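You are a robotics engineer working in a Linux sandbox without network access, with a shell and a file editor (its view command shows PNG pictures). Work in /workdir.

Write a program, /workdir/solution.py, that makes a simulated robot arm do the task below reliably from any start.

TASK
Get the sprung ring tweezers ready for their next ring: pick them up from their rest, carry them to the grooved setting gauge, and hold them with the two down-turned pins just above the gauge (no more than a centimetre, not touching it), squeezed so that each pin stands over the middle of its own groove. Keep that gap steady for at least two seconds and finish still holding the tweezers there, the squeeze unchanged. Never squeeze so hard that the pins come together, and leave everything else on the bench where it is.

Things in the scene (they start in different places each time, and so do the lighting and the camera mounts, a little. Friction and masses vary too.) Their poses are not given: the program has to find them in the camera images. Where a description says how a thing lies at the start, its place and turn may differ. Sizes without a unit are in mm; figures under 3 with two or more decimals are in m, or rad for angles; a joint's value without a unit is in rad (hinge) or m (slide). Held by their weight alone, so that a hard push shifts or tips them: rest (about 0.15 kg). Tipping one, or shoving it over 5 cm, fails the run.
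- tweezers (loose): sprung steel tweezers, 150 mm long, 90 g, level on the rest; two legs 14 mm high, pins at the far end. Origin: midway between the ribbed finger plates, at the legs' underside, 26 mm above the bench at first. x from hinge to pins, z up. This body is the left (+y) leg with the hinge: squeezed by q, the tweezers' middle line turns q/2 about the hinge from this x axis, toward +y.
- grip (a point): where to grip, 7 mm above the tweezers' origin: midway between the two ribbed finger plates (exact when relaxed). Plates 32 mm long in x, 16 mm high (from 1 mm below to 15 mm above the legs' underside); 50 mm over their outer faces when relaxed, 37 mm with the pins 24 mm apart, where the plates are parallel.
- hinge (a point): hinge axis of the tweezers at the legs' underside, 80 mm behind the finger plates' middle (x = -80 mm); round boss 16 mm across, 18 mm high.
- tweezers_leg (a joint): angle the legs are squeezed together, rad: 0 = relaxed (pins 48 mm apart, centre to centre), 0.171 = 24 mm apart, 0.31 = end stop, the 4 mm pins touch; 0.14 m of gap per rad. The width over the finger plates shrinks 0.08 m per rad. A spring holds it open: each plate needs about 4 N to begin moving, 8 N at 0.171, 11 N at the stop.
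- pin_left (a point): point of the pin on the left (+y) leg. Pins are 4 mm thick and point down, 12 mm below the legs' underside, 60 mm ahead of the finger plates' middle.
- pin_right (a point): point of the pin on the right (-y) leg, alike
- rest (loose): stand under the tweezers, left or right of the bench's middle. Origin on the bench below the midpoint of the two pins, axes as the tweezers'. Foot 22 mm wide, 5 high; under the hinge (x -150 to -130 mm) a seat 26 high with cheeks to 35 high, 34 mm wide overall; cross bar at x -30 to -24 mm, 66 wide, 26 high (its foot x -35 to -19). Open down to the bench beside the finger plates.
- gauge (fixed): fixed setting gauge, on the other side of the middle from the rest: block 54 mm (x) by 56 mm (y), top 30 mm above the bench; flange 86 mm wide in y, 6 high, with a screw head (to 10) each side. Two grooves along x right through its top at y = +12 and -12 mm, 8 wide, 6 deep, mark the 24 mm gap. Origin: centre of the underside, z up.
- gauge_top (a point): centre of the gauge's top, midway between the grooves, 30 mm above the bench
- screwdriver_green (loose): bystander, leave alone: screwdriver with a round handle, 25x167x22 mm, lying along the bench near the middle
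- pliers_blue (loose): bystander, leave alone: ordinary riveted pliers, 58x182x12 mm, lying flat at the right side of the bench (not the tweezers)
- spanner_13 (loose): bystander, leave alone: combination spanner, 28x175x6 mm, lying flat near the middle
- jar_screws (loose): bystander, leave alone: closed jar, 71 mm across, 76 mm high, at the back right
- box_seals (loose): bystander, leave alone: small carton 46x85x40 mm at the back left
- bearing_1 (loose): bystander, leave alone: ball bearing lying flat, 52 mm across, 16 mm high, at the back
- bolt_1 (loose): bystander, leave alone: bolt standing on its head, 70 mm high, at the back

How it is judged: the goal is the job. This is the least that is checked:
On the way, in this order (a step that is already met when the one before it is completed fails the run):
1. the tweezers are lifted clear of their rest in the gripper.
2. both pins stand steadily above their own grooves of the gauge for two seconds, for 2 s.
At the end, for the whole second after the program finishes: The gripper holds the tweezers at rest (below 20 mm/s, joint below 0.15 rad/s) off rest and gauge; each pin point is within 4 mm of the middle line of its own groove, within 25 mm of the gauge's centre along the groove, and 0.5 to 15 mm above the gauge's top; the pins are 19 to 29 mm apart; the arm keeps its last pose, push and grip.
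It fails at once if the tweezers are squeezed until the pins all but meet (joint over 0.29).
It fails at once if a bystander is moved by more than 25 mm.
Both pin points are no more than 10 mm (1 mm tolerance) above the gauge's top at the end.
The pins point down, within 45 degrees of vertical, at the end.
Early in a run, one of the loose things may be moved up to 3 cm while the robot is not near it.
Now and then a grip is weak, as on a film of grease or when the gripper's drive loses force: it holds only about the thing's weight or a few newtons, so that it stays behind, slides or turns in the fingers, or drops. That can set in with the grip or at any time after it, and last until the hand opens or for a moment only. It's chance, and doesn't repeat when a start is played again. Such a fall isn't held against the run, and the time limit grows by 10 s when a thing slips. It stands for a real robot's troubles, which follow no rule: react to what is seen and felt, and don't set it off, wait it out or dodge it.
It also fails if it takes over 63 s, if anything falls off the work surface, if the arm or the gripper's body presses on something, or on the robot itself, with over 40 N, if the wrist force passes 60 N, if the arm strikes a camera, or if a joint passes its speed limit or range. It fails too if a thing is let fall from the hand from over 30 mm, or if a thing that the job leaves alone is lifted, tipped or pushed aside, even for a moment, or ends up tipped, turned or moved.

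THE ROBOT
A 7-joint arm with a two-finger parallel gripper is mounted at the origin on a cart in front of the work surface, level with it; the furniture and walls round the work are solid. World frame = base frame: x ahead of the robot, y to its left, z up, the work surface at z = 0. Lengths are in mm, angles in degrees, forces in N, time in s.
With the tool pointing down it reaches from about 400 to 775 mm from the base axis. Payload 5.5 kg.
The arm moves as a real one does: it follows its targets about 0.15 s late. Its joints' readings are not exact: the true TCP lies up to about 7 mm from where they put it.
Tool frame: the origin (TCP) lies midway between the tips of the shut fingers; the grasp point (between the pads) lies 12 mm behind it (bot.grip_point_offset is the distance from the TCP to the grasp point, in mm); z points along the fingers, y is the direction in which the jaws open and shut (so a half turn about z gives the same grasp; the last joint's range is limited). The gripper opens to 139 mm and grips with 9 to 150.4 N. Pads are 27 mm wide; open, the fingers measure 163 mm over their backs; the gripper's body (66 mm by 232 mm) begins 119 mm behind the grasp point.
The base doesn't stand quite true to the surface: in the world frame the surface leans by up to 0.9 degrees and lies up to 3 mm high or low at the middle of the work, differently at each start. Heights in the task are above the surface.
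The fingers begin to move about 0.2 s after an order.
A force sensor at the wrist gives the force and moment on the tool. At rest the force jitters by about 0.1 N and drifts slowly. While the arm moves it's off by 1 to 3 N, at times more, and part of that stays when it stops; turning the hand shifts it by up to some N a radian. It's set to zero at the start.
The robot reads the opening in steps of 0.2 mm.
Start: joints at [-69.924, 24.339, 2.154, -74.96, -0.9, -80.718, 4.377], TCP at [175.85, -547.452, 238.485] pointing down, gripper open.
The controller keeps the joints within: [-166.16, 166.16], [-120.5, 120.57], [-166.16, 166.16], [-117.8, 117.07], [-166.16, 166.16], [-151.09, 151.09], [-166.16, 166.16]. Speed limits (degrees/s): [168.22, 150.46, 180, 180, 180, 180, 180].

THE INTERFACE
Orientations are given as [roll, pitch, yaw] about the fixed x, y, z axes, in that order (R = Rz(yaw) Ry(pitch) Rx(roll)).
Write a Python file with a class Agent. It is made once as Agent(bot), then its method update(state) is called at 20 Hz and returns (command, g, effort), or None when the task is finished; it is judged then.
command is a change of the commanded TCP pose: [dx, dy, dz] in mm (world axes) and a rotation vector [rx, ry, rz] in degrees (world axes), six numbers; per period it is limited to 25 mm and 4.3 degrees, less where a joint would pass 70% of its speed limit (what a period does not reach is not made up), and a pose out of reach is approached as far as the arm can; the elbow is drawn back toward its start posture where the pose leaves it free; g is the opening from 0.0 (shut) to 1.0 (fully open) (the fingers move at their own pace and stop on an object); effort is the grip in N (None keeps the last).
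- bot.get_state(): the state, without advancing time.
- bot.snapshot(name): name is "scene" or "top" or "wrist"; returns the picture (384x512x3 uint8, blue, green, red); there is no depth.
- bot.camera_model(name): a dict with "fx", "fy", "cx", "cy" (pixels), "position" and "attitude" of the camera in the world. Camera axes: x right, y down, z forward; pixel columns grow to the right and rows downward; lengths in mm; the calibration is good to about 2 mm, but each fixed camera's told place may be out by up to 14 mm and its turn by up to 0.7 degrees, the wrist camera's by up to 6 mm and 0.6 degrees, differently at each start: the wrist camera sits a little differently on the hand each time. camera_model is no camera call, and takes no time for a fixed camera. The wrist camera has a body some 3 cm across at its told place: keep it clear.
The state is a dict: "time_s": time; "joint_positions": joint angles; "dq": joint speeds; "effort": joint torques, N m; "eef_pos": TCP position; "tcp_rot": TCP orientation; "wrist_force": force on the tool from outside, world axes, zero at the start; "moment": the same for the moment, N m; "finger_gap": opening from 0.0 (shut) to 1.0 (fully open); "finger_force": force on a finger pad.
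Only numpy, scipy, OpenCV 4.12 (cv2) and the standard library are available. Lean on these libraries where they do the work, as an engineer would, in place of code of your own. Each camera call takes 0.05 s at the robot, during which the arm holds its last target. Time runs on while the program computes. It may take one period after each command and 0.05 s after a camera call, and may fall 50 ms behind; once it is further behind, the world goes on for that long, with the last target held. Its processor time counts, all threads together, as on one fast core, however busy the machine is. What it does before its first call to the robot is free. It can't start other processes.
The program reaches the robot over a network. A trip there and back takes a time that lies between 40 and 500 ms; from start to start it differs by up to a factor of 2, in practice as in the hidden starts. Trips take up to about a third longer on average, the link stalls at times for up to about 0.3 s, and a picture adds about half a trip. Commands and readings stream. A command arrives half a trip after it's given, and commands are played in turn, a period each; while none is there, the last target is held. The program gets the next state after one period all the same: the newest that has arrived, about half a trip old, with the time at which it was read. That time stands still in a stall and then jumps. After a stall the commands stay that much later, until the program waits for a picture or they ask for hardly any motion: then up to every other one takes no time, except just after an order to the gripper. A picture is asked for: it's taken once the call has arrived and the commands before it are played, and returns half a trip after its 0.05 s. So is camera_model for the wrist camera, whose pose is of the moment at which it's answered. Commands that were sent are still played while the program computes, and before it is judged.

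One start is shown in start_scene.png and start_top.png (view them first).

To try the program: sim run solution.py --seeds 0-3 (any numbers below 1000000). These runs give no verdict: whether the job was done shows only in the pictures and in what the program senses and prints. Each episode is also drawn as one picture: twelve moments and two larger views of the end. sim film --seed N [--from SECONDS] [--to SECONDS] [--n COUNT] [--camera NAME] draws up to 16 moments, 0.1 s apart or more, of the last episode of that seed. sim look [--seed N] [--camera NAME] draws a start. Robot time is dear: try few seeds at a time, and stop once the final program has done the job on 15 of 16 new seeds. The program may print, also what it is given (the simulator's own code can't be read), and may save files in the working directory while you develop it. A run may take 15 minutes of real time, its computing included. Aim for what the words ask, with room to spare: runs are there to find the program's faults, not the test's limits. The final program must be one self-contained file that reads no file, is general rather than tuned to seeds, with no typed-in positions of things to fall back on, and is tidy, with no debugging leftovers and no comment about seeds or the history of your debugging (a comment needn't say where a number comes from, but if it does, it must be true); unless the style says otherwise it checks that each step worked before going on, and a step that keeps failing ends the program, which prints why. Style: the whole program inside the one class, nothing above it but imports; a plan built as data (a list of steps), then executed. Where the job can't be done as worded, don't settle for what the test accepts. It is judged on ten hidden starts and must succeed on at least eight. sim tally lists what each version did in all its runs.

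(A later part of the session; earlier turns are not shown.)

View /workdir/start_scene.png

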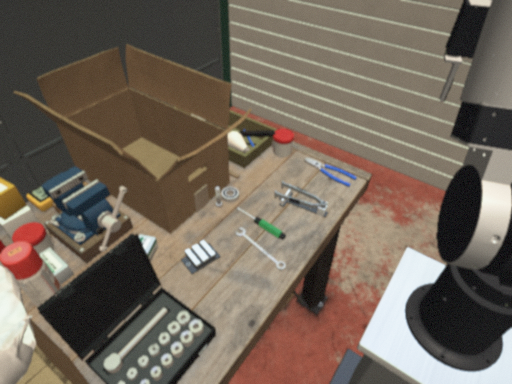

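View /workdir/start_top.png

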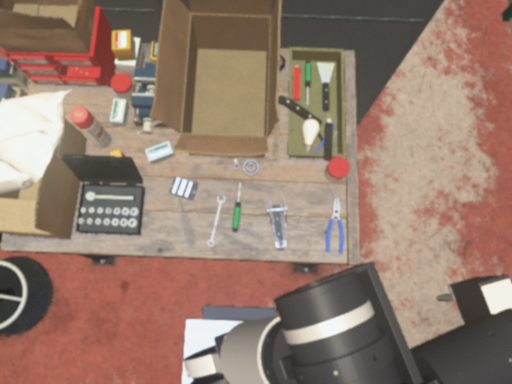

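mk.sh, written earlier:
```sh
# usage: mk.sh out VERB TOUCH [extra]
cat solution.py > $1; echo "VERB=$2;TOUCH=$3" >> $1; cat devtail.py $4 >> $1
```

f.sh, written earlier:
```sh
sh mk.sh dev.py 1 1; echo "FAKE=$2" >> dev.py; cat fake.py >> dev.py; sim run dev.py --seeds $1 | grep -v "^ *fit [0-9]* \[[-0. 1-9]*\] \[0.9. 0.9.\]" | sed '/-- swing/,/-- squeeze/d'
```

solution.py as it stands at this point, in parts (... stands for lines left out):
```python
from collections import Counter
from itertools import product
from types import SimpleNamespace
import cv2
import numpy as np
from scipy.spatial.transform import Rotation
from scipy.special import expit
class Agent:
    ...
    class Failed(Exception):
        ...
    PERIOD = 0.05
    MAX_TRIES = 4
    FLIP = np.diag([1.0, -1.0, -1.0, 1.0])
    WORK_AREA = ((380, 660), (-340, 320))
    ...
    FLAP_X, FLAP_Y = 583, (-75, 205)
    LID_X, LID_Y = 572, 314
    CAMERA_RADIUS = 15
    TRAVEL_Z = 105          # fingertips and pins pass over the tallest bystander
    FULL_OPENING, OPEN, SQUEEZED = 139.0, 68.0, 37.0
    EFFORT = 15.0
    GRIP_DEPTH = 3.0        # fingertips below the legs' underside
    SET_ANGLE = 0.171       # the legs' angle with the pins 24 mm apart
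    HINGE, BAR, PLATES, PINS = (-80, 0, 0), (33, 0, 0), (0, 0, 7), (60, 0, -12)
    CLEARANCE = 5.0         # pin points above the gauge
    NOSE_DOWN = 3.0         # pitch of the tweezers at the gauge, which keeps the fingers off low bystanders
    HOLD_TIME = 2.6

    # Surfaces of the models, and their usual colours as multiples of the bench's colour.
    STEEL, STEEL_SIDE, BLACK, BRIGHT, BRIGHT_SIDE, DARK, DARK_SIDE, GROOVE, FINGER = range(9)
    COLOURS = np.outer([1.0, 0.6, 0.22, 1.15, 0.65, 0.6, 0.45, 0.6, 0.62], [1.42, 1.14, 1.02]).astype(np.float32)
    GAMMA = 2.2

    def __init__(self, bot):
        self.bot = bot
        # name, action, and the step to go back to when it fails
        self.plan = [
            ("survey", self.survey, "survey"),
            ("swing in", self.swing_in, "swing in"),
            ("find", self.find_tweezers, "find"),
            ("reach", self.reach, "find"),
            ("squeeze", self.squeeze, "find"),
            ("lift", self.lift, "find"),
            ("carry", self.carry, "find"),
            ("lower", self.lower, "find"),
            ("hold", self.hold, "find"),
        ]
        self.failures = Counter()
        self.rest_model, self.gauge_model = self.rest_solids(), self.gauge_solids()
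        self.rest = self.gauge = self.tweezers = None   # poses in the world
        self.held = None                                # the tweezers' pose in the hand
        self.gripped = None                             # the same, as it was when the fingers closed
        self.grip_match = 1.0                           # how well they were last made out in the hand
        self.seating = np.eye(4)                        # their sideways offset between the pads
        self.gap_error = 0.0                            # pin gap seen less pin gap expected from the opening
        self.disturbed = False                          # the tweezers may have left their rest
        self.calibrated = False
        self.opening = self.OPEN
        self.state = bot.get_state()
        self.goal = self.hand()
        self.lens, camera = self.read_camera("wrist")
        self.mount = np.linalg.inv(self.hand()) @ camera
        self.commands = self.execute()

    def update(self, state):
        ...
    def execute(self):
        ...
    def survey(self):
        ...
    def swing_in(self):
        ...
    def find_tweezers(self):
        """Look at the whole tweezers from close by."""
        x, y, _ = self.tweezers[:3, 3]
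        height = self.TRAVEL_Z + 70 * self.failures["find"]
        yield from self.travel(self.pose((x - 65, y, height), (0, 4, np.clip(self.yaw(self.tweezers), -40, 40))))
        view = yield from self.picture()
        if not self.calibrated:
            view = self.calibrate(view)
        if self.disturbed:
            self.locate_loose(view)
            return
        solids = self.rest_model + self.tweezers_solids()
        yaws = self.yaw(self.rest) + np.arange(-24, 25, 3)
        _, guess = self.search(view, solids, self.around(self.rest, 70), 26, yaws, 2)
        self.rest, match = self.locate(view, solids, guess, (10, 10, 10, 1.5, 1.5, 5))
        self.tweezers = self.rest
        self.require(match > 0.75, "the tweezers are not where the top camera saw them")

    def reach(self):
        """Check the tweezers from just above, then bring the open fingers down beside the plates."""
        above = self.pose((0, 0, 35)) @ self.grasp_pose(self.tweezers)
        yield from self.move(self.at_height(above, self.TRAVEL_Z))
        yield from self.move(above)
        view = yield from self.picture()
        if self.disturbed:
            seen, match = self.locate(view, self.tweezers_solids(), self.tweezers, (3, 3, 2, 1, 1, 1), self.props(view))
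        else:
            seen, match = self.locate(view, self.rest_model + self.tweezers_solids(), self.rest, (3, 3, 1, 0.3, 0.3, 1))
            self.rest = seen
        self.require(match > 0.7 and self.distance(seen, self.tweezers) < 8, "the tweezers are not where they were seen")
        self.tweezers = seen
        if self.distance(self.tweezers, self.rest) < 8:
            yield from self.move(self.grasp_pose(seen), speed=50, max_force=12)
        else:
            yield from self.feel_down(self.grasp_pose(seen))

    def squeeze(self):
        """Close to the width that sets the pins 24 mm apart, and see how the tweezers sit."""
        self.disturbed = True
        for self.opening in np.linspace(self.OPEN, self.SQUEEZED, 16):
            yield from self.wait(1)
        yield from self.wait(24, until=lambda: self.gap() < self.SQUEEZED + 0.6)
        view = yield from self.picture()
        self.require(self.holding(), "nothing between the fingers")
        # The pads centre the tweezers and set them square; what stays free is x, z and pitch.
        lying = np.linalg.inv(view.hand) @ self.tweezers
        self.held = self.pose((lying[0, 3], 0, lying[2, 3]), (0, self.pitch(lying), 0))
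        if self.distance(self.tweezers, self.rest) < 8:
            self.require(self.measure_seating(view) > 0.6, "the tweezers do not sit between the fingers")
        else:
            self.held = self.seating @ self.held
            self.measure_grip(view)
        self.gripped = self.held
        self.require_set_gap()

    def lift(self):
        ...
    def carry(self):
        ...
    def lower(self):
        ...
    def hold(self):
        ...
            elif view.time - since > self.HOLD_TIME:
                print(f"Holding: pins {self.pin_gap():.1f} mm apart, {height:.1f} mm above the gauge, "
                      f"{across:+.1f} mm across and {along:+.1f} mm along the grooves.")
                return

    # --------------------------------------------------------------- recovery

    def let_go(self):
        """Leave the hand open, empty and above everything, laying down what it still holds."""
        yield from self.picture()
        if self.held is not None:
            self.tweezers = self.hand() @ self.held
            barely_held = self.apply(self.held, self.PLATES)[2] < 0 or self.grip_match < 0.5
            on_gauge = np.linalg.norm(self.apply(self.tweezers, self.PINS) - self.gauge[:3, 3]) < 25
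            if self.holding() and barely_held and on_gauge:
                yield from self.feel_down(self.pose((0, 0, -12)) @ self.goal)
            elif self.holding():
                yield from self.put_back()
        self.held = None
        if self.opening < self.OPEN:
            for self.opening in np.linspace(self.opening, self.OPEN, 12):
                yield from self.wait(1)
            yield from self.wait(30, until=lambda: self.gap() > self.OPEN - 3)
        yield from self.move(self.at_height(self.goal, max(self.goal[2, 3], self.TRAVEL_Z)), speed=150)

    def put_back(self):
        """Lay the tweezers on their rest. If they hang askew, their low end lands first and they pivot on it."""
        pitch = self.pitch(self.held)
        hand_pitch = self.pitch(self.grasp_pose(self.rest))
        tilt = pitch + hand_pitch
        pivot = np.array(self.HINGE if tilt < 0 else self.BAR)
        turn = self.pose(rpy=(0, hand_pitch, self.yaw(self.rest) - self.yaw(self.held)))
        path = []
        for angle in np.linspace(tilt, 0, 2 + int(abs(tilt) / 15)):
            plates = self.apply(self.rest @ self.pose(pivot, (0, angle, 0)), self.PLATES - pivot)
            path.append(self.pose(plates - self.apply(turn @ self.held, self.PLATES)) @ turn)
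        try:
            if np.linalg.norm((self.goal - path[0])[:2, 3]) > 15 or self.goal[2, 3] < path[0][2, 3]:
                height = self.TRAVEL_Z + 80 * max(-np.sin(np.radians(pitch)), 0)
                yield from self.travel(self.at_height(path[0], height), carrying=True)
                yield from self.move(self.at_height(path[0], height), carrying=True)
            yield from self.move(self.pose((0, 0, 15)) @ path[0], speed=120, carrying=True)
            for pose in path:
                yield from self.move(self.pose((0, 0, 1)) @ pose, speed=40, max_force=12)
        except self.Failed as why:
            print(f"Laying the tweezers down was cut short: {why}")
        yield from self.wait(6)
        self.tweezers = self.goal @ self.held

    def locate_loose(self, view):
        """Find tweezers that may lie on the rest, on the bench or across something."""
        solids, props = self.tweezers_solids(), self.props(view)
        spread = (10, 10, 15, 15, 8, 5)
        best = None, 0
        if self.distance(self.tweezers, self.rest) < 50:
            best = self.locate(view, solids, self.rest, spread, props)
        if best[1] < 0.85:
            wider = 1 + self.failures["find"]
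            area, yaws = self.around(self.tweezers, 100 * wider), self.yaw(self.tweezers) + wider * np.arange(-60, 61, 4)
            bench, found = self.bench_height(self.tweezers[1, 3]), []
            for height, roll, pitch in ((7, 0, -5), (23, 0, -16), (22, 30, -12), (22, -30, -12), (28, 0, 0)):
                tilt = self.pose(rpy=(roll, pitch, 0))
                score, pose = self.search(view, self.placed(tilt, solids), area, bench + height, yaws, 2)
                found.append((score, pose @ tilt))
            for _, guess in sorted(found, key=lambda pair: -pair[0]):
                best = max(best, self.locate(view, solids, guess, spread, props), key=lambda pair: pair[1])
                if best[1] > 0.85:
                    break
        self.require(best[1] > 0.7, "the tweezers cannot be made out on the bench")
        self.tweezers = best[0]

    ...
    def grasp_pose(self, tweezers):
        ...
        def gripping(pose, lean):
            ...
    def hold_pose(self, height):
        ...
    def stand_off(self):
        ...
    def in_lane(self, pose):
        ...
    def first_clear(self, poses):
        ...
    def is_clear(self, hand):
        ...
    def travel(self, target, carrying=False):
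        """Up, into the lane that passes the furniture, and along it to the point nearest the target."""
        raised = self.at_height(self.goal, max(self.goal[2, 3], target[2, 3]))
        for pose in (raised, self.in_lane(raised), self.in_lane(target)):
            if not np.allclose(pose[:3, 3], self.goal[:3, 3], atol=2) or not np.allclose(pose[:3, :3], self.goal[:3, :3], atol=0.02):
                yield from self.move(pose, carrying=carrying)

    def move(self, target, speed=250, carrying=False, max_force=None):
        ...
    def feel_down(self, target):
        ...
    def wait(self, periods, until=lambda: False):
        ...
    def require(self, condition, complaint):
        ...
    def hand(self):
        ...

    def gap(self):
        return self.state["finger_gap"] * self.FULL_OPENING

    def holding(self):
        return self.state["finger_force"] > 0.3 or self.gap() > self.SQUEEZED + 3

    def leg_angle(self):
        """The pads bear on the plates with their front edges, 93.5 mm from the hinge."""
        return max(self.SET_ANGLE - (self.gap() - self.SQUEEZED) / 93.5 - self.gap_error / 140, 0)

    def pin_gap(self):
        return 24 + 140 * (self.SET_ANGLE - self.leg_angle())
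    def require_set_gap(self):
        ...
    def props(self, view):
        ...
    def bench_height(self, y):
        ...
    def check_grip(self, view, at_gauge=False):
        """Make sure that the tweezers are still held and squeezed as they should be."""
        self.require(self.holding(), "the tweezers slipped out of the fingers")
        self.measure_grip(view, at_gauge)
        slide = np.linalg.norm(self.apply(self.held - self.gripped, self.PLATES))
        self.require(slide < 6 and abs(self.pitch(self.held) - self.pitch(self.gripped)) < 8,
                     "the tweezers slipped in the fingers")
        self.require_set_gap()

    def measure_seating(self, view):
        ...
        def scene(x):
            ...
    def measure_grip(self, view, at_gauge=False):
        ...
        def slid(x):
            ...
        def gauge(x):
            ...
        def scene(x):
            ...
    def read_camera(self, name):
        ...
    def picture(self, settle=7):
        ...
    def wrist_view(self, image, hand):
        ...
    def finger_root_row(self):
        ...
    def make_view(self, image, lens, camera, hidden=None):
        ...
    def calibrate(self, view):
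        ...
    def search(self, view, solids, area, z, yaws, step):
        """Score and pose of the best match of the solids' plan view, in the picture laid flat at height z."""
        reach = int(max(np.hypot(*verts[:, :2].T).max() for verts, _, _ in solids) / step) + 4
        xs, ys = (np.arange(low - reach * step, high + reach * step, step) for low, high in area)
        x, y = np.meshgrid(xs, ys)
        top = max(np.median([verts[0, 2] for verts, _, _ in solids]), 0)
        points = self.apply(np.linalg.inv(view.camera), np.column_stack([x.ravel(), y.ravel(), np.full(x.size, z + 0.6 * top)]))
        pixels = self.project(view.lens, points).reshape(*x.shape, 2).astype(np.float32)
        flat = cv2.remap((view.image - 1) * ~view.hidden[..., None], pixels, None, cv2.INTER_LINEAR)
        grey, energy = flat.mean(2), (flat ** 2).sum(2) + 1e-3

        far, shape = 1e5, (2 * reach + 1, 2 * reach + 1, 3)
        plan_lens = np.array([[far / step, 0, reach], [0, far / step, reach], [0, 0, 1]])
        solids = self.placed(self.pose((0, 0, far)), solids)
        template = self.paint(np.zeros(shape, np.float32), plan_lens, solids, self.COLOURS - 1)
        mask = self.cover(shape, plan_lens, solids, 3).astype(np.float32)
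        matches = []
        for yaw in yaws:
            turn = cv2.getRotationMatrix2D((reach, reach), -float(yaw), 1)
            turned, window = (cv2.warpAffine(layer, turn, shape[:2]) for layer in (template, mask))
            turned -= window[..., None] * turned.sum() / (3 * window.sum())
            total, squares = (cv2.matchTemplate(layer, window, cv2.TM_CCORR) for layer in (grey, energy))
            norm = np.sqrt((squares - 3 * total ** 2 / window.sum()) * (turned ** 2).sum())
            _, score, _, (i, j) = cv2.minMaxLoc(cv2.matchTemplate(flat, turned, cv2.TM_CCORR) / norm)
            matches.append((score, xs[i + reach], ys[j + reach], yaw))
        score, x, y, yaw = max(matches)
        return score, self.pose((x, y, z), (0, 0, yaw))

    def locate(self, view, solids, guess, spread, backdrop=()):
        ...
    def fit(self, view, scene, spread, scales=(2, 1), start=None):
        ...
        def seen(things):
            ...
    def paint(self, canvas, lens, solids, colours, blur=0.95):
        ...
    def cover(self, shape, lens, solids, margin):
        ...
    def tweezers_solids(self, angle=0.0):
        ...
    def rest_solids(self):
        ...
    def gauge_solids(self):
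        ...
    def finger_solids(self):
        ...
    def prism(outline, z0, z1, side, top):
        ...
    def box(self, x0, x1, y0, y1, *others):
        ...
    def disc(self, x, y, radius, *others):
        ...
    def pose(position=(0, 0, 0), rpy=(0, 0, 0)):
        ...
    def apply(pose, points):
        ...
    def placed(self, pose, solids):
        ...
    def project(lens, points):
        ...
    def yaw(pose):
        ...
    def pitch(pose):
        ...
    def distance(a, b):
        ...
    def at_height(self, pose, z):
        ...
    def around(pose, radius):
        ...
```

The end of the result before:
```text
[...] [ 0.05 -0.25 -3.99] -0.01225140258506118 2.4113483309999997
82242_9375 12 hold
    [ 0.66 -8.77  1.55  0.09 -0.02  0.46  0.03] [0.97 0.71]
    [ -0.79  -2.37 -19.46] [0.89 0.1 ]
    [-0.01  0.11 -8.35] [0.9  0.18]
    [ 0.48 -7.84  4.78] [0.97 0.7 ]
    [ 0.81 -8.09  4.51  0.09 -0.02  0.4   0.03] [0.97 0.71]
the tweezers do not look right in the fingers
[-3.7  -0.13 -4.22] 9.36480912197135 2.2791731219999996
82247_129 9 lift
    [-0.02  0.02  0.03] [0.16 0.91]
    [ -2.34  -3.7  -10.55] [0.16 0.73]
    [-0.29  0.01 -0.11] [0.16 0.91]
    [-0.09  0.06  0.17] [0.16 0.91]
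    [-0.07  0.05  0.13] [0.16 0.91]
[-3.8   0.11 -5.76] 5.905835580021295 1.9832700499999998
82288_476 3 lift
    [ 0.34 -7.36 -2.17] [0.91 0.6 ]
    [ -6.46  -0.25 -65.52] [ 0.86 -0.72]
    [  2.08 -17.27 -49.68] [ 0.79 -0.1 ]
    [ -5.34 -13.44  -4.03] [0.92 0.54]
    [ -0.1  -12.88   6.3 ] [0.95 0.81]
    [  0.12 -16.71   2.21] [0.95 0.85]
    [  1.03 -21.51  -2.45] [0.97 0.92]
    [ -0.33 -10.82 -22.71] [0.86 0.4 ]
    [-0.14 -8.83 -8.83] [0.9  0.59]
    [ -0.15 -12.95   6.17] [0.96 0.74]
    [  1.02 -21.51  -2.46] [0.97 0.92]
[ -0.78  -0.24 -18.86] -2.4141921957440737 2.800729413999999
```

```bash
cd /workdir; python3 - <<'E'
s=open('solution.py').read()
def rep(a,b,n=1):
    global s
    assert s.count(a)>=1,a
    s=s.replace(a,b)
def block(a,b,new):
    global s
    i=s.index(a);j=s.index(b,i);s=s[:i]+new+s[j:]
block("        if self.disturbed:\n            self.locate_loose","    def reach(self)",'''        if not self.disturbed:
            solids = self.rest_model + self.tweezers_solids()
            yaws = self.yaw(self.rest) + np.arange(-24, 25, 3)
            _, guess = self.search(view, solids, self.around(self.rest, 70), 26, yaws, 2)
            seen, match = self.locate(view, solids, guess, (10, 10, 10, 1.5, 1.5, 5))
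            if match > 0.5:
                self.rest = self.tweezers = seen
            self.disturbed = match < 0.88
        if self.disturbed:
            self.locate_loose(view)

''')
rep("        yield from self.move(self.at_height(above, self.TRAVEL_Z))\n","        yield from self.travel(self.at_height(above, self.TRAVEL_Z))\n")
rep('''            self.rest = seen
        self.require(match > 0.7 and self.distance(seen, self.tweezers) < 8, "the tweezers are not where they were seen")
        self.tweezers = seen
        if self.distance(self.tweezers, self.rest) < 8:
''','''        self.require(match > 0.7 and self.distance(seen, self.tweezers) < 8, "the tweezers have moved")
        self.tweezers = seen
        if not self.disturbed:
            self.rest = seen
        if self.on_rest():
''')
rep("        if self.distance(self.tweezers, self.rest) < 8:\n","        if self.on_rest():\n")
rep("    def leg_angle(self)",'''    def on_rest(self):
        return self.distance(self.tweezers, self.rest) < 8

    def leg_angle(self)''')
rep("        self.gripped = self.held\n        self.require_set_gap()\n","        self.require_set_gap()\n        self.gripped = self.held\n")
block("    def let_go(self)","    def locate_loose",'''    def let_go(self):
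        """Leave the hand open, empty and above everything, laying down what it still holds."""
        yield from self.picture()
        if self.gripped is not None:
            if self.holding():
                try:
                    yield from self.lay_down()
                except self.Failed as why:
                    print(f"Laying the tweezers down was cut short: {why}")
                yield from self.wait(6)
            self.tweezers = self.goal @ self.held
        self.held = self.gripped = None
        if self.opening < self.OPEN:
            for self.opening in np.linspace(self.opening, self.OPEN, 12):
                yield from self.wait(1)
            yield from self.wait(30, until=lambda: self.gap() > self.OPEN - 3)
        yield from self.move(self.at_height(self.goal, max(self.goal[2, 3], self.TRAVEL_Z)), speed=150)

    def lay_down(self):
        """Back onto the rest, unless the tweezers have sunk onto the gauge and are too loosely held to carry."""
        barely_held = self.apply(self.held, self.PLATES)[2] < 0 or self.grip_match < 0.5
        on_gauge = np.linalg.norm(self.apply(self.goal @ self.held, self.PINS) - self.gauge[:3, 3]) < 25
        if barely_held and on_gauge:
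            yield from self.feel_down(self.pose((0, 0, -12)) @ self.goal)
            return
        # If they hang askew, their low end lands first and they pivot on it between the pads.
        hand_pitch = self.pitch(self.grasp_pose(self.rest))
        tilt = self.pitch(self.held) + hand_pitch
        pivot = np.array(self.HINGE if tilt < 0 else self.BAR)
        turn = self.pose(rpy=(0, hand_pitch, self.yaw(self.rest) - self.yaw(self.held)))
        path = []
        for angle in np.linspace(tilt, 0, 2 + int(abs(tilt) / 15)):
            plates = self.apply(self.rest @ self.pose(pivot, (0, angle, 0)), self.PLATES - pivot) + (0, 0, 1)
            path.append(self.pose(plates - self.apply(turn @ self.held, self.PLATES)) @ turn)
        if np.linalg.norm((self.goal - path[0])[:2, 3]) > 15:
            above = self.at_height(path[0], self.TRAVEL_Z + 80 * max(-np.sin(np.radians(tilt)), 0))
            yield from self.travel(above, carrying=True)
            yield from self.move(above, carrying=True)
            yield from self.move(self.pose((0, 0, 15)) @ path[0], speed=120, carrying=True)
        for pose in path:
            yield from self.move(pose, speed=40, max_force=12)

''')
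rep('''        top = max(np.median([verts[0, 2] for verts, _, _ in solids]), 0)
        points = self.apply(np.linalg.inv(view.camera), np.column_stack([x.ravel(), y.ravel(), np.full(x.size, z + 0.6 * top)]))
        pixels = self.project(view.lens, points).reshape(*x.shape, 2).astype(np.float32)
''','''        level = z + max(np.mean([verts[:, 2].mean() for verts, _, _ in solids]), 0)
        points = np.column_stack([x.ravel(), y.ravel(), np.full(x.size, level)])
        pixels = self.project(view.lens, self.apply(np.linalg.inv(view.camera), points))
        pixels = pixels.reshape(*x.shape, 2).astype(np.float32)
''')
rep("Score and pose of the best match of the solids' plan view, in the picture laid flat at height z.","Score and pose of the best match of the solids, their origin at height z, in the picture laid flat.")
rep('''            if not np.allclose(pose[:3, 3], self.goal[:3, 3], atol=2) or not np.allclose(pose[:3, :3], self.goal[:3, :3], atol=0.02):
''','''            if self.distance(pose, self.goal) > 3 or not np.allclose(pose[:3, :3], self.goal[:3, :3], atol=0.02):
''')
rep("self.gap_error = 0.0                            # pin gap seen less pin gap expected from the opening","self.gap_error = -0.4                           # pin gap seen less pin gap expected from the opening")
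rep("HOLD_TIME = 2.6","HOLD_TIME = 2.8")
open('solution.py','w').write(s)
E
sed -n 1,420p solution.py; awk 'length>120{print FILENAME":"NR": "length}' solution.py; python3 -m pyflakes solution.py
```

```bash
cd /workdir; sed -i 's/sh mk.sh dev.py 1 1/sh mk.sh dev.py 0 1/' f.sh; (sh f.sh 45 "('poke',24,0,0)"; sh f.sh 46 "('hold',3,56,22)"; sh f.sh 47 "('squeeze',8,53,1000)";  sh f.sh 48 "('carry',26,66,12)") 2>&1 | grep -v "^    --"
```

```text
from collections import Counter
from itertools import product
from types import SimpleNamespace

import cv2
import numpy as np
from scipy.spatial.transform import Rotation
from scipy.special import expit


class Agent:
    """Picks the ring tweezers off their rest and holds them, squeezed, just above the gauge.

    Things are found by drawing a simple solid model over the picture and adjusting its pose
    until the two agree. At the gauge, pins and grooves are measured in the same wrist picture,
    so the errors of the arm and of the camera mount cancel.

    Poses are 4x4 matrices, in mm and degrees. The "hand" frame is the tool frame turned over:
    origin at the TCP, x toward the camera, z up. The tweezers' frame lies on their middle line,
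    at the legs' underside between the finger plates. The rest's frame is that of tweezers lying
    on it; the gauge's frame is at the centre of its top.
    """

    class Failed(Exception):
        """A step did not do what it should."""

    PERIOD = 0.05
    MAX_TRIES = 4
    FLIP = np.diag([1.0, -1.0, -1.0, 1.0])
    WORK_AREA = ((380, 660), (-340, 320))
    # Limits set by the furniture at the back of the work area, with a margin: the big carton's flap
    # overhangs it at the height of the wrist camera, and the socket case's open lid stands at its left.
    FLAP_X, FLAP_Y = 583, (-75, 205)
    LID_X, LID_Y = 572, 314
    CAMERA_RADIUS = 15
    TRAVEL_Z = 105          # fingertips and pins pass over the tallest bystander

    FULL_OPENING, OPEN, SQUEEZED = 139.0, 68.0, 37.0
    EFFORT = 15.0
    GRIP_DEPTH = 3.0        # fingertips below the legs' underside
    SET_ANGLE = 0.171       # the legs' angle with the pins 24 mm apart
    HINGE, BAR, PLATES, PINS = (-80, 0, 0), (33, 0, 0), (0, 0, 7), (60, 0, -12)
    CLEARANCE = 5.0         # pin points above the gauge
    NOSE_DOWN = 3.0         # pitch of the tweezers at the gauge, which keeps the fingers off low bystanders
    HOLD_TIME = 2.8

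    # Surfaces of the models, and their usual colours as multiples of the bench's colour.
    STEEL, STEEL_SIDE, BLACK, BRIGHT, BRIGHT_SIDE, DARK, DARK_SIDE, GROOVE, FINGER = range(9)
    COLOURS = np.outer([1.0, 0.6, 0.22, 1.15, 0.65, 0.6, 0.45, 0.6, 0.62], [1.42, 1.14, 1.02]).astype(np.float32)
    GAMMA = 2.2

    def __init__(self, bot):
        self.bot = bot
        # name, action, and the step to go back to when it fails
        self.plan = [
            ("survey", self.survey, "survey"),
            ("swing in", self.swing_in, "swing in"),
            ("find", self.find_tweezers, "find"),
            ("reach", self.reach, "find"),
            ("squeeze", self.squeeze, "find"),
            ("lift", self.lift, "find"),
            ("carry", self.carry, "find"),
            ("lower", self.lower, "find"),
            ("hold", self.hold, "find"),
        ]
        self.failures = Counter()
        self.rest_model, self.gauge_model = self.rest_solids(), self.gauge_solids()
        self.rest = self.gauge = self.tweezers = None   # poses in the world
        self.held = None                                # the tweezers' pose in the hand
        self.gripped = None                             # the same, as it was when the fingers closed
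        self.grip_match = 1.0                           # how well they were last made out in the hand
        self.seating = np.eye(4)                        # their sideways offset between the pads
        self.gap_error = -0.4                           # pin gap seen less pin gap expected from the opening
        self.disturbed = False                          # the tweezers may have left their rest
        self.calibrated = False
        self.opening = self.OPEN
        self.state = bot.get_state()
        self.goal = self.hand()
        self.lens, camera = self.read_camera("wrist")
        self.mount = np.linalg.inv(self.hand()) @ camera
        self.commands = self.execute()

    def update(self, state):
        self.state = state
        command = next(self.commands, None)
        return None if command is None else (command, self.opening / self.FULL_OPENING, self.EFFORT)

    def execute(self):
        names = [name for name, _, _ in self.plan]
        index = 0
        while index < len(self.plan):
            name, action, resume = self.plan[index]
            try:
                yield from action()
                index += 1
            except self.Failed as why:
                self.failures[name] += 1
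                print(f"{self.state['time_s']:.1f} s: step '{name}' failed: {why}")
                if self.failures[name] == self.MAX_TRIES:
                    print(f"Giving up: step '{name}' keeps failing.")
                    return
                yield from self.let_go()
                index = names.index(resume)

    # ------------------------------------------------------------------ steps

    def survey(self):
        """Rough places of the rest and the gauge, from the top camera."""
        yield from self.wait(1)
        lens, camera = self.read_camera("top")
        view = self.make_view(self.bot.snapshot("top"), lens, camera)
        yaws = range(-45, 46, 5)
        rest_score, self.rest = self.search(view, self.rest_model + self.tweezers_solids(), self.WORK_AREA, 26, yaws, 3)
        gauge_score, self.gauge = self.search(view, self.gauge_model, self.WORK_AREA, 30, yaws, 3)
        self.require(rest_score > 0.5, "no tweezers in the top picture")
        self.require(gauge_score > 0.5, "no gauge in the top picture")
        self.tweezers = self.rest

    def swing_in(self):
        """Come round to the near end of the work area; a straight line would pass too close to the base."""
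        yield from self.move(self.in_lane(self.pose((440, -280, 150), (0, 4, self.yaw(self.rest)))), speed=350)

    def find_tweezers(self):
        """Look at the whole tweezers from close by."""
        x, y, _ = self.tweezers[:3, 3]
        height = self.TRAVEL_Z + 70 * self.failures["find"]
        yield from self.travel(self.pose((x - 65, y, height), (0, 4, np.clip(self.yaw(self.tweezers), -40, 40))))
        view = yield from self.picture()
        if not self.calibrated:
            view = self.calibrate(view)
        if not self.disturbed:
            solids = self.rest_model + self.tweezers_solids()
            yaws = self.yaw(self.rest) + np.arange(-24, 25, 3)
            _, guess = self.search(view, solids, self.around(self.rest, 70), 26, yaws, 2)
            seen, match = self.locate(view, solids, guess, (10, 10, 10, 1.5, 1.5, 5))
            if match > 0.5:
                self.rest = self.tweezers = seen
            self.disturbed = match < 0.88
        if self.disturbed:
            self.locate_loose(view)

    def reach(self):
        """Check the tweezers from just above, then bring the open fingers down beside the plates."""
        above = self.pose((0, 0, 35)) @ self.grasp_pose(self.tweezers)
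        yield from self.travel(self.at_height(above, self.TRAVEL_Z))
        yield from self.move(above)
        view = yield from self.picture()
        if self.disturbed:
            seen, match = self.locate(view, self.tweezers_solids(), self.tweezers, (3, 3, 2, 1, 1, 1), self.props(view))
        else:
            seen, match = self.locate(view, self.rest_model + self.tweezers_solids(), self.rest, (3, 3, 1, 0.3, 0.3, 1))
        self.require(match > 0.7 and self.distance(seen, self.tweezers) < 8, "the tweezers have moved")
        self.tweezers = seen
        if not self.disturbed:
            self.rest = seen
        if self.on_rest():
            yield from self.move(self.grasp_pose(seen), speed=50, max_force=12)
        else:
            yield from self.feel_down(self.grasp_pose(seen))

    def squeeze(self):
        """Close to the width that sets the pins 24 mm apart, and see how the tweezers sit."""
        self.disturbed = True
        for self.opening in np.linspace(self.OPEN, self.SQUEEZED, 16):
            yield from self.wait(1)
        yield from self.wait(24, until=lambda: self.gap() < self.SQUEEZED + 0.6)
        view = yield from self.picture()
        self.require(self.holding(), "nothing between the fingers")
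        # The pads centre the tweezers and set them square; what stays free is x, z and pitch.
        lying = np.linalg.inv(view.hand) @ self.tweezers
        self.held = self.pose((lying[0, 3], 0, lying[2, 3]), (0, self.pitch(lying), 0))
        if self.on_rest():
            self.require(self.measure_seating(view) > 0.6, "the tweezers do not sit between the fingers")
        else:
            self.held = self.seating @ self.held
            self.measure_grip(view)
        self.require_set_gap()
        self.gripped = self.held

    def lift(self):
        """Raise the tweezers a little and check that they came along before going higher."""
        yield from self.move(self.pose((0, 0, 22)) @ self.goal, speed=60, carrying=True)
        self.check_grip((yield from self.picture()))

    def carry(self):
        """Stop short of the gauge, where the camera sees all of it, and measure its pose."""
        yield from self.travel(self.stand_off(), carrying=True)
        view = yield from self.picture()
        self.require(self.holding(), "the tweezers slipped out of the fingers")
        tweezers = self.placed(np.linalg.inv(self.mount) @ self.held, self.tweezers_solids(self.leg_angle()))
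        beside = self.wrist_view(view.raw, view.hand)
        beside.hidden |= self.cover(beside.hidden.shape, self.lens, tweezers, 3)
        yaws = self.yaw(self.gauge) + np.arange(-9, 10, 3)
        _, guess = self.search(beside, self.gauge_model, self.around(self.gauge, 45), 30, yaws, 2)
        gauge, match = self.locate(beside, self.gauge_model, guess, (10, 10, 10, 1.5, 1.5, 5))
        self.require(match > 0.8, "the gauge is not where the top camera saw it")
        self.gauge = gauge
        self.check_grip(view)

    def lower(self):
        """Come down in two stages, measuring pins and gauge in between."""
        yield from self.travel(self.stand_off(), carrying=True)
        yield from self.move(self.hold_pose(self.CLEARANCE + 14), speed=120, carrying=True, max_force=12)
        self.check_grip((yield from self.picture()), at_gauge=True)
        yield from self.move(self.hold_pose(self.CLEARANCE), speed=40, carrying=True, max_force=12)

    def hold(self):
        """Keep still and keep watching; the time starts anew after any correction."""
        since, corrections = None, 0
        while True:
            view = yield from self.picture(7 if since is None else 1)
            self.check_grip(view, at_gauge=True)
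            along, across, height = self.apply(np.linalg.inv(self.gauge) @ view.hand @ self.held, self.PINS)
            if abs(along) > 19 or abs(across) > 1.0 or abs(height - self.CLEARANCE) > 1.5:
                since, corrections = None, corrections + 1
                self.require(corrections < 4, "the pins do not stay in place")
                yield from self.move(self.hold_pose(self.CLEARANCE), speed=40, carrying=True, max_force=12)
            elif since is None:
                since = view.time
            elif view.time - since > self.HOLD_TIME:
                print(f"Holding: pins {self.pin_gap():.1f} mm apart, {height:.1f} mm above the gauge, "
                      f"{across:+.1f} mm across and {along:+.1f} mm along the grooves.")
                return

    # --------------------------------------------------------------- recovery

    def let_go(self):
        """Leave the hand open, empty and above everything, laying down what it still holds."""
        yield from self.picture()
        if self.gripped is not None:
            if self.holding():
                try:
                    yield from self.lay_down()
                except self.Failed as why:
                    print(f"Laying the tweezers down was cut short: {why}")
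                yield from self.wait(6)
            self.tweezers = self.goal @ self.held
        self.held = self.gripped = None
        if self.opening < self.OPEN:
            for self.opening in np.linspace(self.opening, self.OPEN, 12):
                yield from self.wait(1)
            yield from self.wait(30, until=lambda: self.gap() > self.OPEN - 3)
        yield from self.move(self.at_height(self.goal, max(self.goal[2, 3], self.TRAVEL_Z)), speed=150)

    def lay_down(self):
        """Back onto the rest, unless the tweezers have sunk onto the gauge and are too loosely held to carry."""
        barely_held = self.apply(self.held, self.PLATES)[2] < 0 or self.grip_match < 0.5
        on_gauge = np.linalg.norm(self.apply(self.goal @ self.held, self.PINS) - self.gauge[:3, 3]) < 25
        if barely_held and on_gauge:
            yield from self.feel_down(self.pose((0, 0, -12)) @ self.goal)
            return
        # If they hang askew, their low end lands first and they pivot on it between the pads.
        hand_pitch = self.pitch(self.grasp_pose(self.rest))
        tilt = self.pitch(self.held) + hand_pitch
        pivot = np.array(self.HINGE if tilt < 0 else self.BAR)
        turn = self.pose(rpy=(0, hand_pitch, self.yaw(self.rest) - self.yaw(self.held)))
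        path = []
        for angle in np.linspace(tilt, 0, 2 + int(abs(tilt) / 15)):
            plates = self.apply(self.rest @ self.pose(pivot, (0, angle, 0)), self.PLATES - pivot) + (0, 0, 1)
            path.append(self.pose(plates - self.apply(turn @ self.held, self.PLATES)) @ turn)
        if np.linalg.norm((self.goal - path[0])[:2, 3]) > 15:
            above = self.at_height(path[0], self.TRAVEL_Z + 80 * max(-np.sin(np.radians(tilt)), 0))
            yield from self.travel(above, carrying=True)
            yield from self.move(above, carrying=True)
            yield from self.move(self.pose((0, 0, 15)) @ path[0], speed=120, carrying=True)
        for pose in path:
            yield from self.move(pose, speed=40, max_force=12)

    def locate_loose(self, view):
        """Find tweezers that may lie on the rest, on the bench or across something."""
        solids, props = self.tweezers_solids(), self.props(view)
        spread = (10, 10, 15, 15, 8, 5)
        best = None, 0
        if self.distance(self.tweezers, self.rest) < 50:
            best = self.locate(view, solids, self.rest, spread, props)
        if best[1] < 0.85:
            wider = 1 + self.failures["find"]
            area, yaws = self.around(self.tweezers, 100 * wider), self.yaw(self.tweezers) + wider * np.arange(-60, 61, 4)
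            bench, found = self.bench_height(self.tweezers[1, 3]), []
            for height, roll, pitch in ((7, 0, -5), (23, 0, -16), (22, 30, -12), (22, -30, -12), (28, 0, 0)):
                tilt = self.pose(rpy=(roll, pitch, 0))
                score, pose = self.search(view, self.placed(tilt, solids), area, bench + height, yaws, 2)
                found.append((score, pose @ tilt))
            for _, guess in sorted(found, key=lambda pair: -pair[0]):
                best = max(best, self.locate(view, solids, guess, spread, props), key=lambda pair: pair[1])
                if best[1] > 0.85:
                    break
        self.require(best[1] > 0.7, "the tweezers cannot be made out on the bench")
        self.tweezers = best[0]

    # ------------------------------------------------------------- hand poses

    def grasp_pose(self, tweezers):
        """Fingers astride the plates, the hand leaning back as far as will be needed at the gauge."""
        def gripping(pose, lean):
            return pose @ self.pose(self.PLATES, (0, -lean, 0)) @ self.pose((0, 0, -self.PLATES[2] - self.GRIP_DEPTH))

        at_gauge = self.gauge @ self.pose(rpy=(0, self.NOSE_DOWN, 0)) @ self.pose(-np.array(self.PINS))
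        wanted = next((lean for lean in range(14) if self.is_clear(gripping(at_gauge, lean))), 14)
        leans = sorted(range(-20, 23), key=lambda lean: abs(lean - wanted))
        roll, pitch, yaw = Rotation.from_matrix(tweezers[:3, :3]).as_euler("xyz", degrees=True)
        unrolled = self.pose(self.apply(tweezers, self.PLATES), (np.clip(roll, -8, 8), pitch, yaw))
        hand = self.first_clear(gripping(unrolled @ self.pose(-np.array(self.PLATES)), lean) for lean in leans)
        lowest = self.apply(hand, list(product((-14, 14), (-45, 45), (0,))))[:, 2].min()
        return self.pose((0, 0, max(self.bench_height(hand[1, 3]) + 7 - lowest, 0))) @ hand

    def hold_pose(self, height):
        """Pins at this height over the grooves, centred and square unless that leaves the hand no room."""
        hand = self.pose(-np.array(self.PINS)) @ np.linalg.inv(self.held)
        options = sorted(product((0, 5, 10, 15), np.arange(-12, 14, 1.5), (0, -6, 6, -12, 12)),
                         key=lambda o: o[0] / 10 + (o[1] / 3) ** 2 + abs(o[2]) / 8)
        return self.first_clear(self.gauge @ self.pose((-back, 0, height), (0, self.NOSE_DOWN + pitch, turn)) @ hand
                                for back, pitch, turn in options)

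    def stand_off(self):
        """Above and straight behind the holding pose, so that the way down cuts no corner of the furniture."""
        return self.at_height(self.pose((-35, 0, 0)) @ self.hold_pose(self.CLEARANCE), self.TRAVEL_Z)

    def in_lane(self, pose):
        """The nearest pose, moved along x, from which the hand can pass along the whole bench."""
        to_flap = self.pose((0, np.mean(self.FLAP_Y) - pose[1, 3], 0))
        shifts = sorted(range(-200, 200, 4), key=abs)
        return np.linalg.inv(to_flap) @ self.first_clear(self.pose((dx, 0, 0)) @ to_flap @ pose for dx in shifts)

    def first_clear(self, poses):
        pose = next(filter(self.is_clear, poses), None)
        self.require(pose is not None, "there is no room for the hand")
        return pose

    def is_clear(self, hand):
        """Whether the arm can reach this pose and come down to it without meeting the furniture."""
        body_top = self.apply(hand, [(33, y, 245) for y in np.linspace(-116, 116, 13)])
        body_corner = self.apply(hand, (33, 116, 131))
        camera = (hand @ self.mount)[:3, 3] + self.CAMERA_RADIUS * np.array([(1, -1, 0), (1, 1, 0)])
        x, y, _ = np.vstack([body_top, camera]).T
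        at_flap = np.any((x > self.FLAP_X) & (y > self.FLAP_Y[0]) & (y < self.FLAP_Y[1]))
        at_lid = body_corner[0] > self.LID_X and body_corner[1] > self.LID_Y
        wrist = self.apply(hand, (0, 0, 350))
        cramped = np.hypot(*wrist[:2]) < 442 - 0.35 * hand[2, 3]
        return not (at_flap or at_lid or cramped)

    # ---------------------------------------------------------------- motion

    def travel(self, target, carrying=False):
        """Up, into the lane that passes the furniture, and along it to the point nearest the target."""
        raised = self.at_height(self.goal, max(self.goal[2, 3], target[2, 3]))
        for pose in (raised, self.in_lane(raised), self.in_lane(target)):
            if self.distance(pose, self.goal) > 3 or not np.allclose(pose[:3, :3], self.goal[:3, :3], atol=0.02):
                yield from self.move(pose, carrying=carrying)

    def move(self, target, speed=250, carrying=False, max_force=None):
        """Straight, eased move; stops if the tweezers are lost or the hand meets resistance."""
        shift = target[:3, 3] - self.goal[:3, 3]
        turn = Rotation.from_matrix(target[:3, :3] @ self.goal[:3, :3].T).as_rotvec(degrees=True)
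        duration = 1.5 * max(np.linalg.norm(shift) / speed, np.linalg.norm(turn) / 45, 0.2)
        u = np.linspace(0, 1, int(duration / self.PERIOD) + 2)
        force = np.array(self.state["wrist_force"])
        for share in np.diff(u * u * (3 - 2 * u)):
            self.require(not carrying or self.holding(), "the tweezers slipped out of the fingers")
            self.require(max_force is None or np.linalg.norm(self.state["wrist_force"] - force) < max_force,
                         "the hand ran into something")
            self.goal[:3, 3] += share * shift
            self.goal[:3, :3] = Rotation.from_rotvec(share * turn, degrees=True).as_matrix() @ self.goal[:3, :3]
            yield share * np.concatenate([shift, turn])

    def feel_down(self, target):
        """Go down to the target where something may be in the way; at a touch, back off a little and stay there."""
        free = self.bench_height(target[1, 3]) + 33
        yield from self.move(self.at_height(target, np.clip(free, target[2, 3], self.goal[2, 3])), speed=50, max_force=12)
        yield from self.wait(8)
        force, step = self.state["wrist_force"][2], np.array([0, 0, -5 * self.PERIOD, 0, 0, 0])
        steps = int((target[2, 3] - self.goal[2, 3]) / step[2])
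        for count in range(steps + 8):
            if self.state["wrist_force"][2] - force > 4:
                rise = self.state["eef_pos"][2] + 1.5 - self.goal[2, 3]
                self.goal[2, 3] += rise
                yield np.array([0, 0, rise, 0, 0, 0])
                return
            self.goal[2, 3] += step[2] * (count < steps)
            yield step * (count < steps)

    def wait(self, periods, until=lambda: False):
        for _ in range(periods):
            if until():
                return
            yield np.zeros(6)

    # --------------------------------------------------------------- sensing

    def require(self, condition, complaint):
        if not condition:
            raise self.Failed(complaint)

    def hand(self):
        return self.pose(self.state["eef_pos"], self.state["tcp_rot"]) @ self.FLIP

    def gap(self):
        return self.state["finger_gap"] * self.FULL_OPENING

    def holding(self):
        return self.state["finger_force"] > 0.3 or self.gap() > self.SQUEEZED + 3

    def on_rest(self):
        return self.distance(self.tweezers, self.rest) < 8

    def leg_angle(self):
        """The pads bear on the plates with their front edges, 93.5 mm from the hinge."""
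        return max(self.SET_ANGLE - (self.gap() - self.SQUEEZED) / 93.5 - self.gap_error / 140, 0)

    def pin_gap(self):
        return 24 + 140 * (self.SET_ANGLE - self.leg_angle())

    def require_set_gap(self):
        self.require(abs(self.pin_gap() - 24) < 2.5, f"the pins are {self.pin_gap():.1f} mm apart")

    def props(self, view):
        """The solids of the rest and the gauge, if they are near the hand."""
        return [solid for pose, model in ((self.rest, self.rest_model), (self.gauge, self.gauge_model))
                if np.linalg.norm((pose - view.hand)[:2, 3]) < 160 for solid in self.placed(pose, model)]

solution.py:278: 121
solution.py:369: 122
solution.py:455: 121
solution.py:475: 121
```

```text
seed 45: ran (50.13 s, 2.96 s of it while the program computed)
  peaks (forces smoothed over 0.04 s; joint_speed as a share of its limit): {'wrist_N': 13.62, 'joint_speed': 0.17}
  printed:
    21.2 s: step 'hold' failed: the tweezers do not look right in the fingers
    Holding: pins 23.7 mm apart, 5.2 mm above the gauge, -0.5 mm across and +0.3 mm along the grooves.
    end t 44.5 rest [503.18 184.84  25.97  -0.54   1.4   14.64] gauge [557.79 -87.8   28.35  -0.36   0.91   4.52] held [-2.31  0.03  2.79  0.    5.06 -0.54] hand [501.7  -92.28  46.6   -0.37  -1.16   5.15] J4 -105.2
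    TOUCH true 5.7 est 5.2
    tag 82326_1175 minmatch S0.80 S0.90 fi0.93 S0.81 fi0.97 re0.98 sq0.97 li0.97 S0.90 ca1.00 ca0.96 lo0.96 ho0.83
seed 45 drawn, picture: /workdir/pics/film_36_45.png
1 run
seed 46: stopped at 63.00 s: out of time (63.0 s, 7.42 s of it while the program computed)
  peaks (forces smoothed over 0.04 s; joint_speed as a share of its limit): {'wrist_N': 7.93, 'joint_speed': 0.21}
  printed:
    17.4 s: step 'hold' failed: the tweezers do not look right in the fingers
    39.5 s: step 'lower' failed: the tweezers do not look right in the fingers
    59.5 s: step 'lower' failed: the tweezers do not look right in the fingers
seed 46 drawn, picture: /workdir/pics/film_37_46.png
1 run
seed 47: ran (35.48 s, 2.01 s of it while the program computed)
  peaks (forces smoothed over 0.04 s; joint_speed as a share of its limit): {'wrist_N': 3.62, 'joint_speed': 0.16}
  printed:
    9.4 s: step 'squeeze' failed: the pins are 47.7 mm apart
    Holding: pins 23.8 mm apart, 5.4 mm above the gauge, +0.2 mm across and -0.0 mm along the grooves.
    end t 29.6 rest [ 461.23 -173.6    22.41   -0.56    0.82    5.6 ] gauge [516.34 152.52  23.6   -0.75   1.3   16.68] held [-2.17 -0.    1.93  0.    0.69 -0.32] hand [461.86 136.77  43.32  -0.74   3.61  16.93] J4 -107.7
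    TOUCH true 6.7 est 5.4
    tag 82284_1579 minmatch S0.78 S0.88 fi0.99 S0.81 fi0.98 re0.99 sq0.99 fi-0.13 S0.34 S0.39 S0.33 S0.30 S0.45
seed 47 drawn, picture: /workdir/pics/film_38_47.png
1 run
seed 48: ran (32.73 s, 8.51 s of it while the program computed)
  peaks (forces smoothed over 0.04 s; joint_speed as a share of its limit): {'wrist_N': 3.37, 'joint_speed': 0.17}
  printed:
    15.2 s: step 'carry' failed: the tweezers slipped out of the fingers
    17.9 s: step 'find' failed: the tweezers cannot be made out on the bench
    21.1 s: step 'find' failed: the tweezers cannot be made out on the bench
    24.7 s: step 'find' failed: the tweezers cannot be made out on the bench
    28.8 s: step 'find' failed: the tweezers cannot be made out on the bench
    Giving up: step 'find' keeps failing.
    end t 28.8 rest [466.81 244.84  18.79  -0.48   0.78   9.16] gauge [557. -46.  30.   0.   0.   0.] held None hand [397.71 -46.   315.     0.     4.     0.  ] J4 -108.5
    tag 82247_1711 minmatch S0.76 S0.91 fi1.00 S0.77 fi0.98 re0.99 sq0.99 li0.98 S0.43 S0.39 S0.41 S0.37 S0.42
seed 48 drawn, picture: /workdir/pics/film_39_48.png
1 run
```

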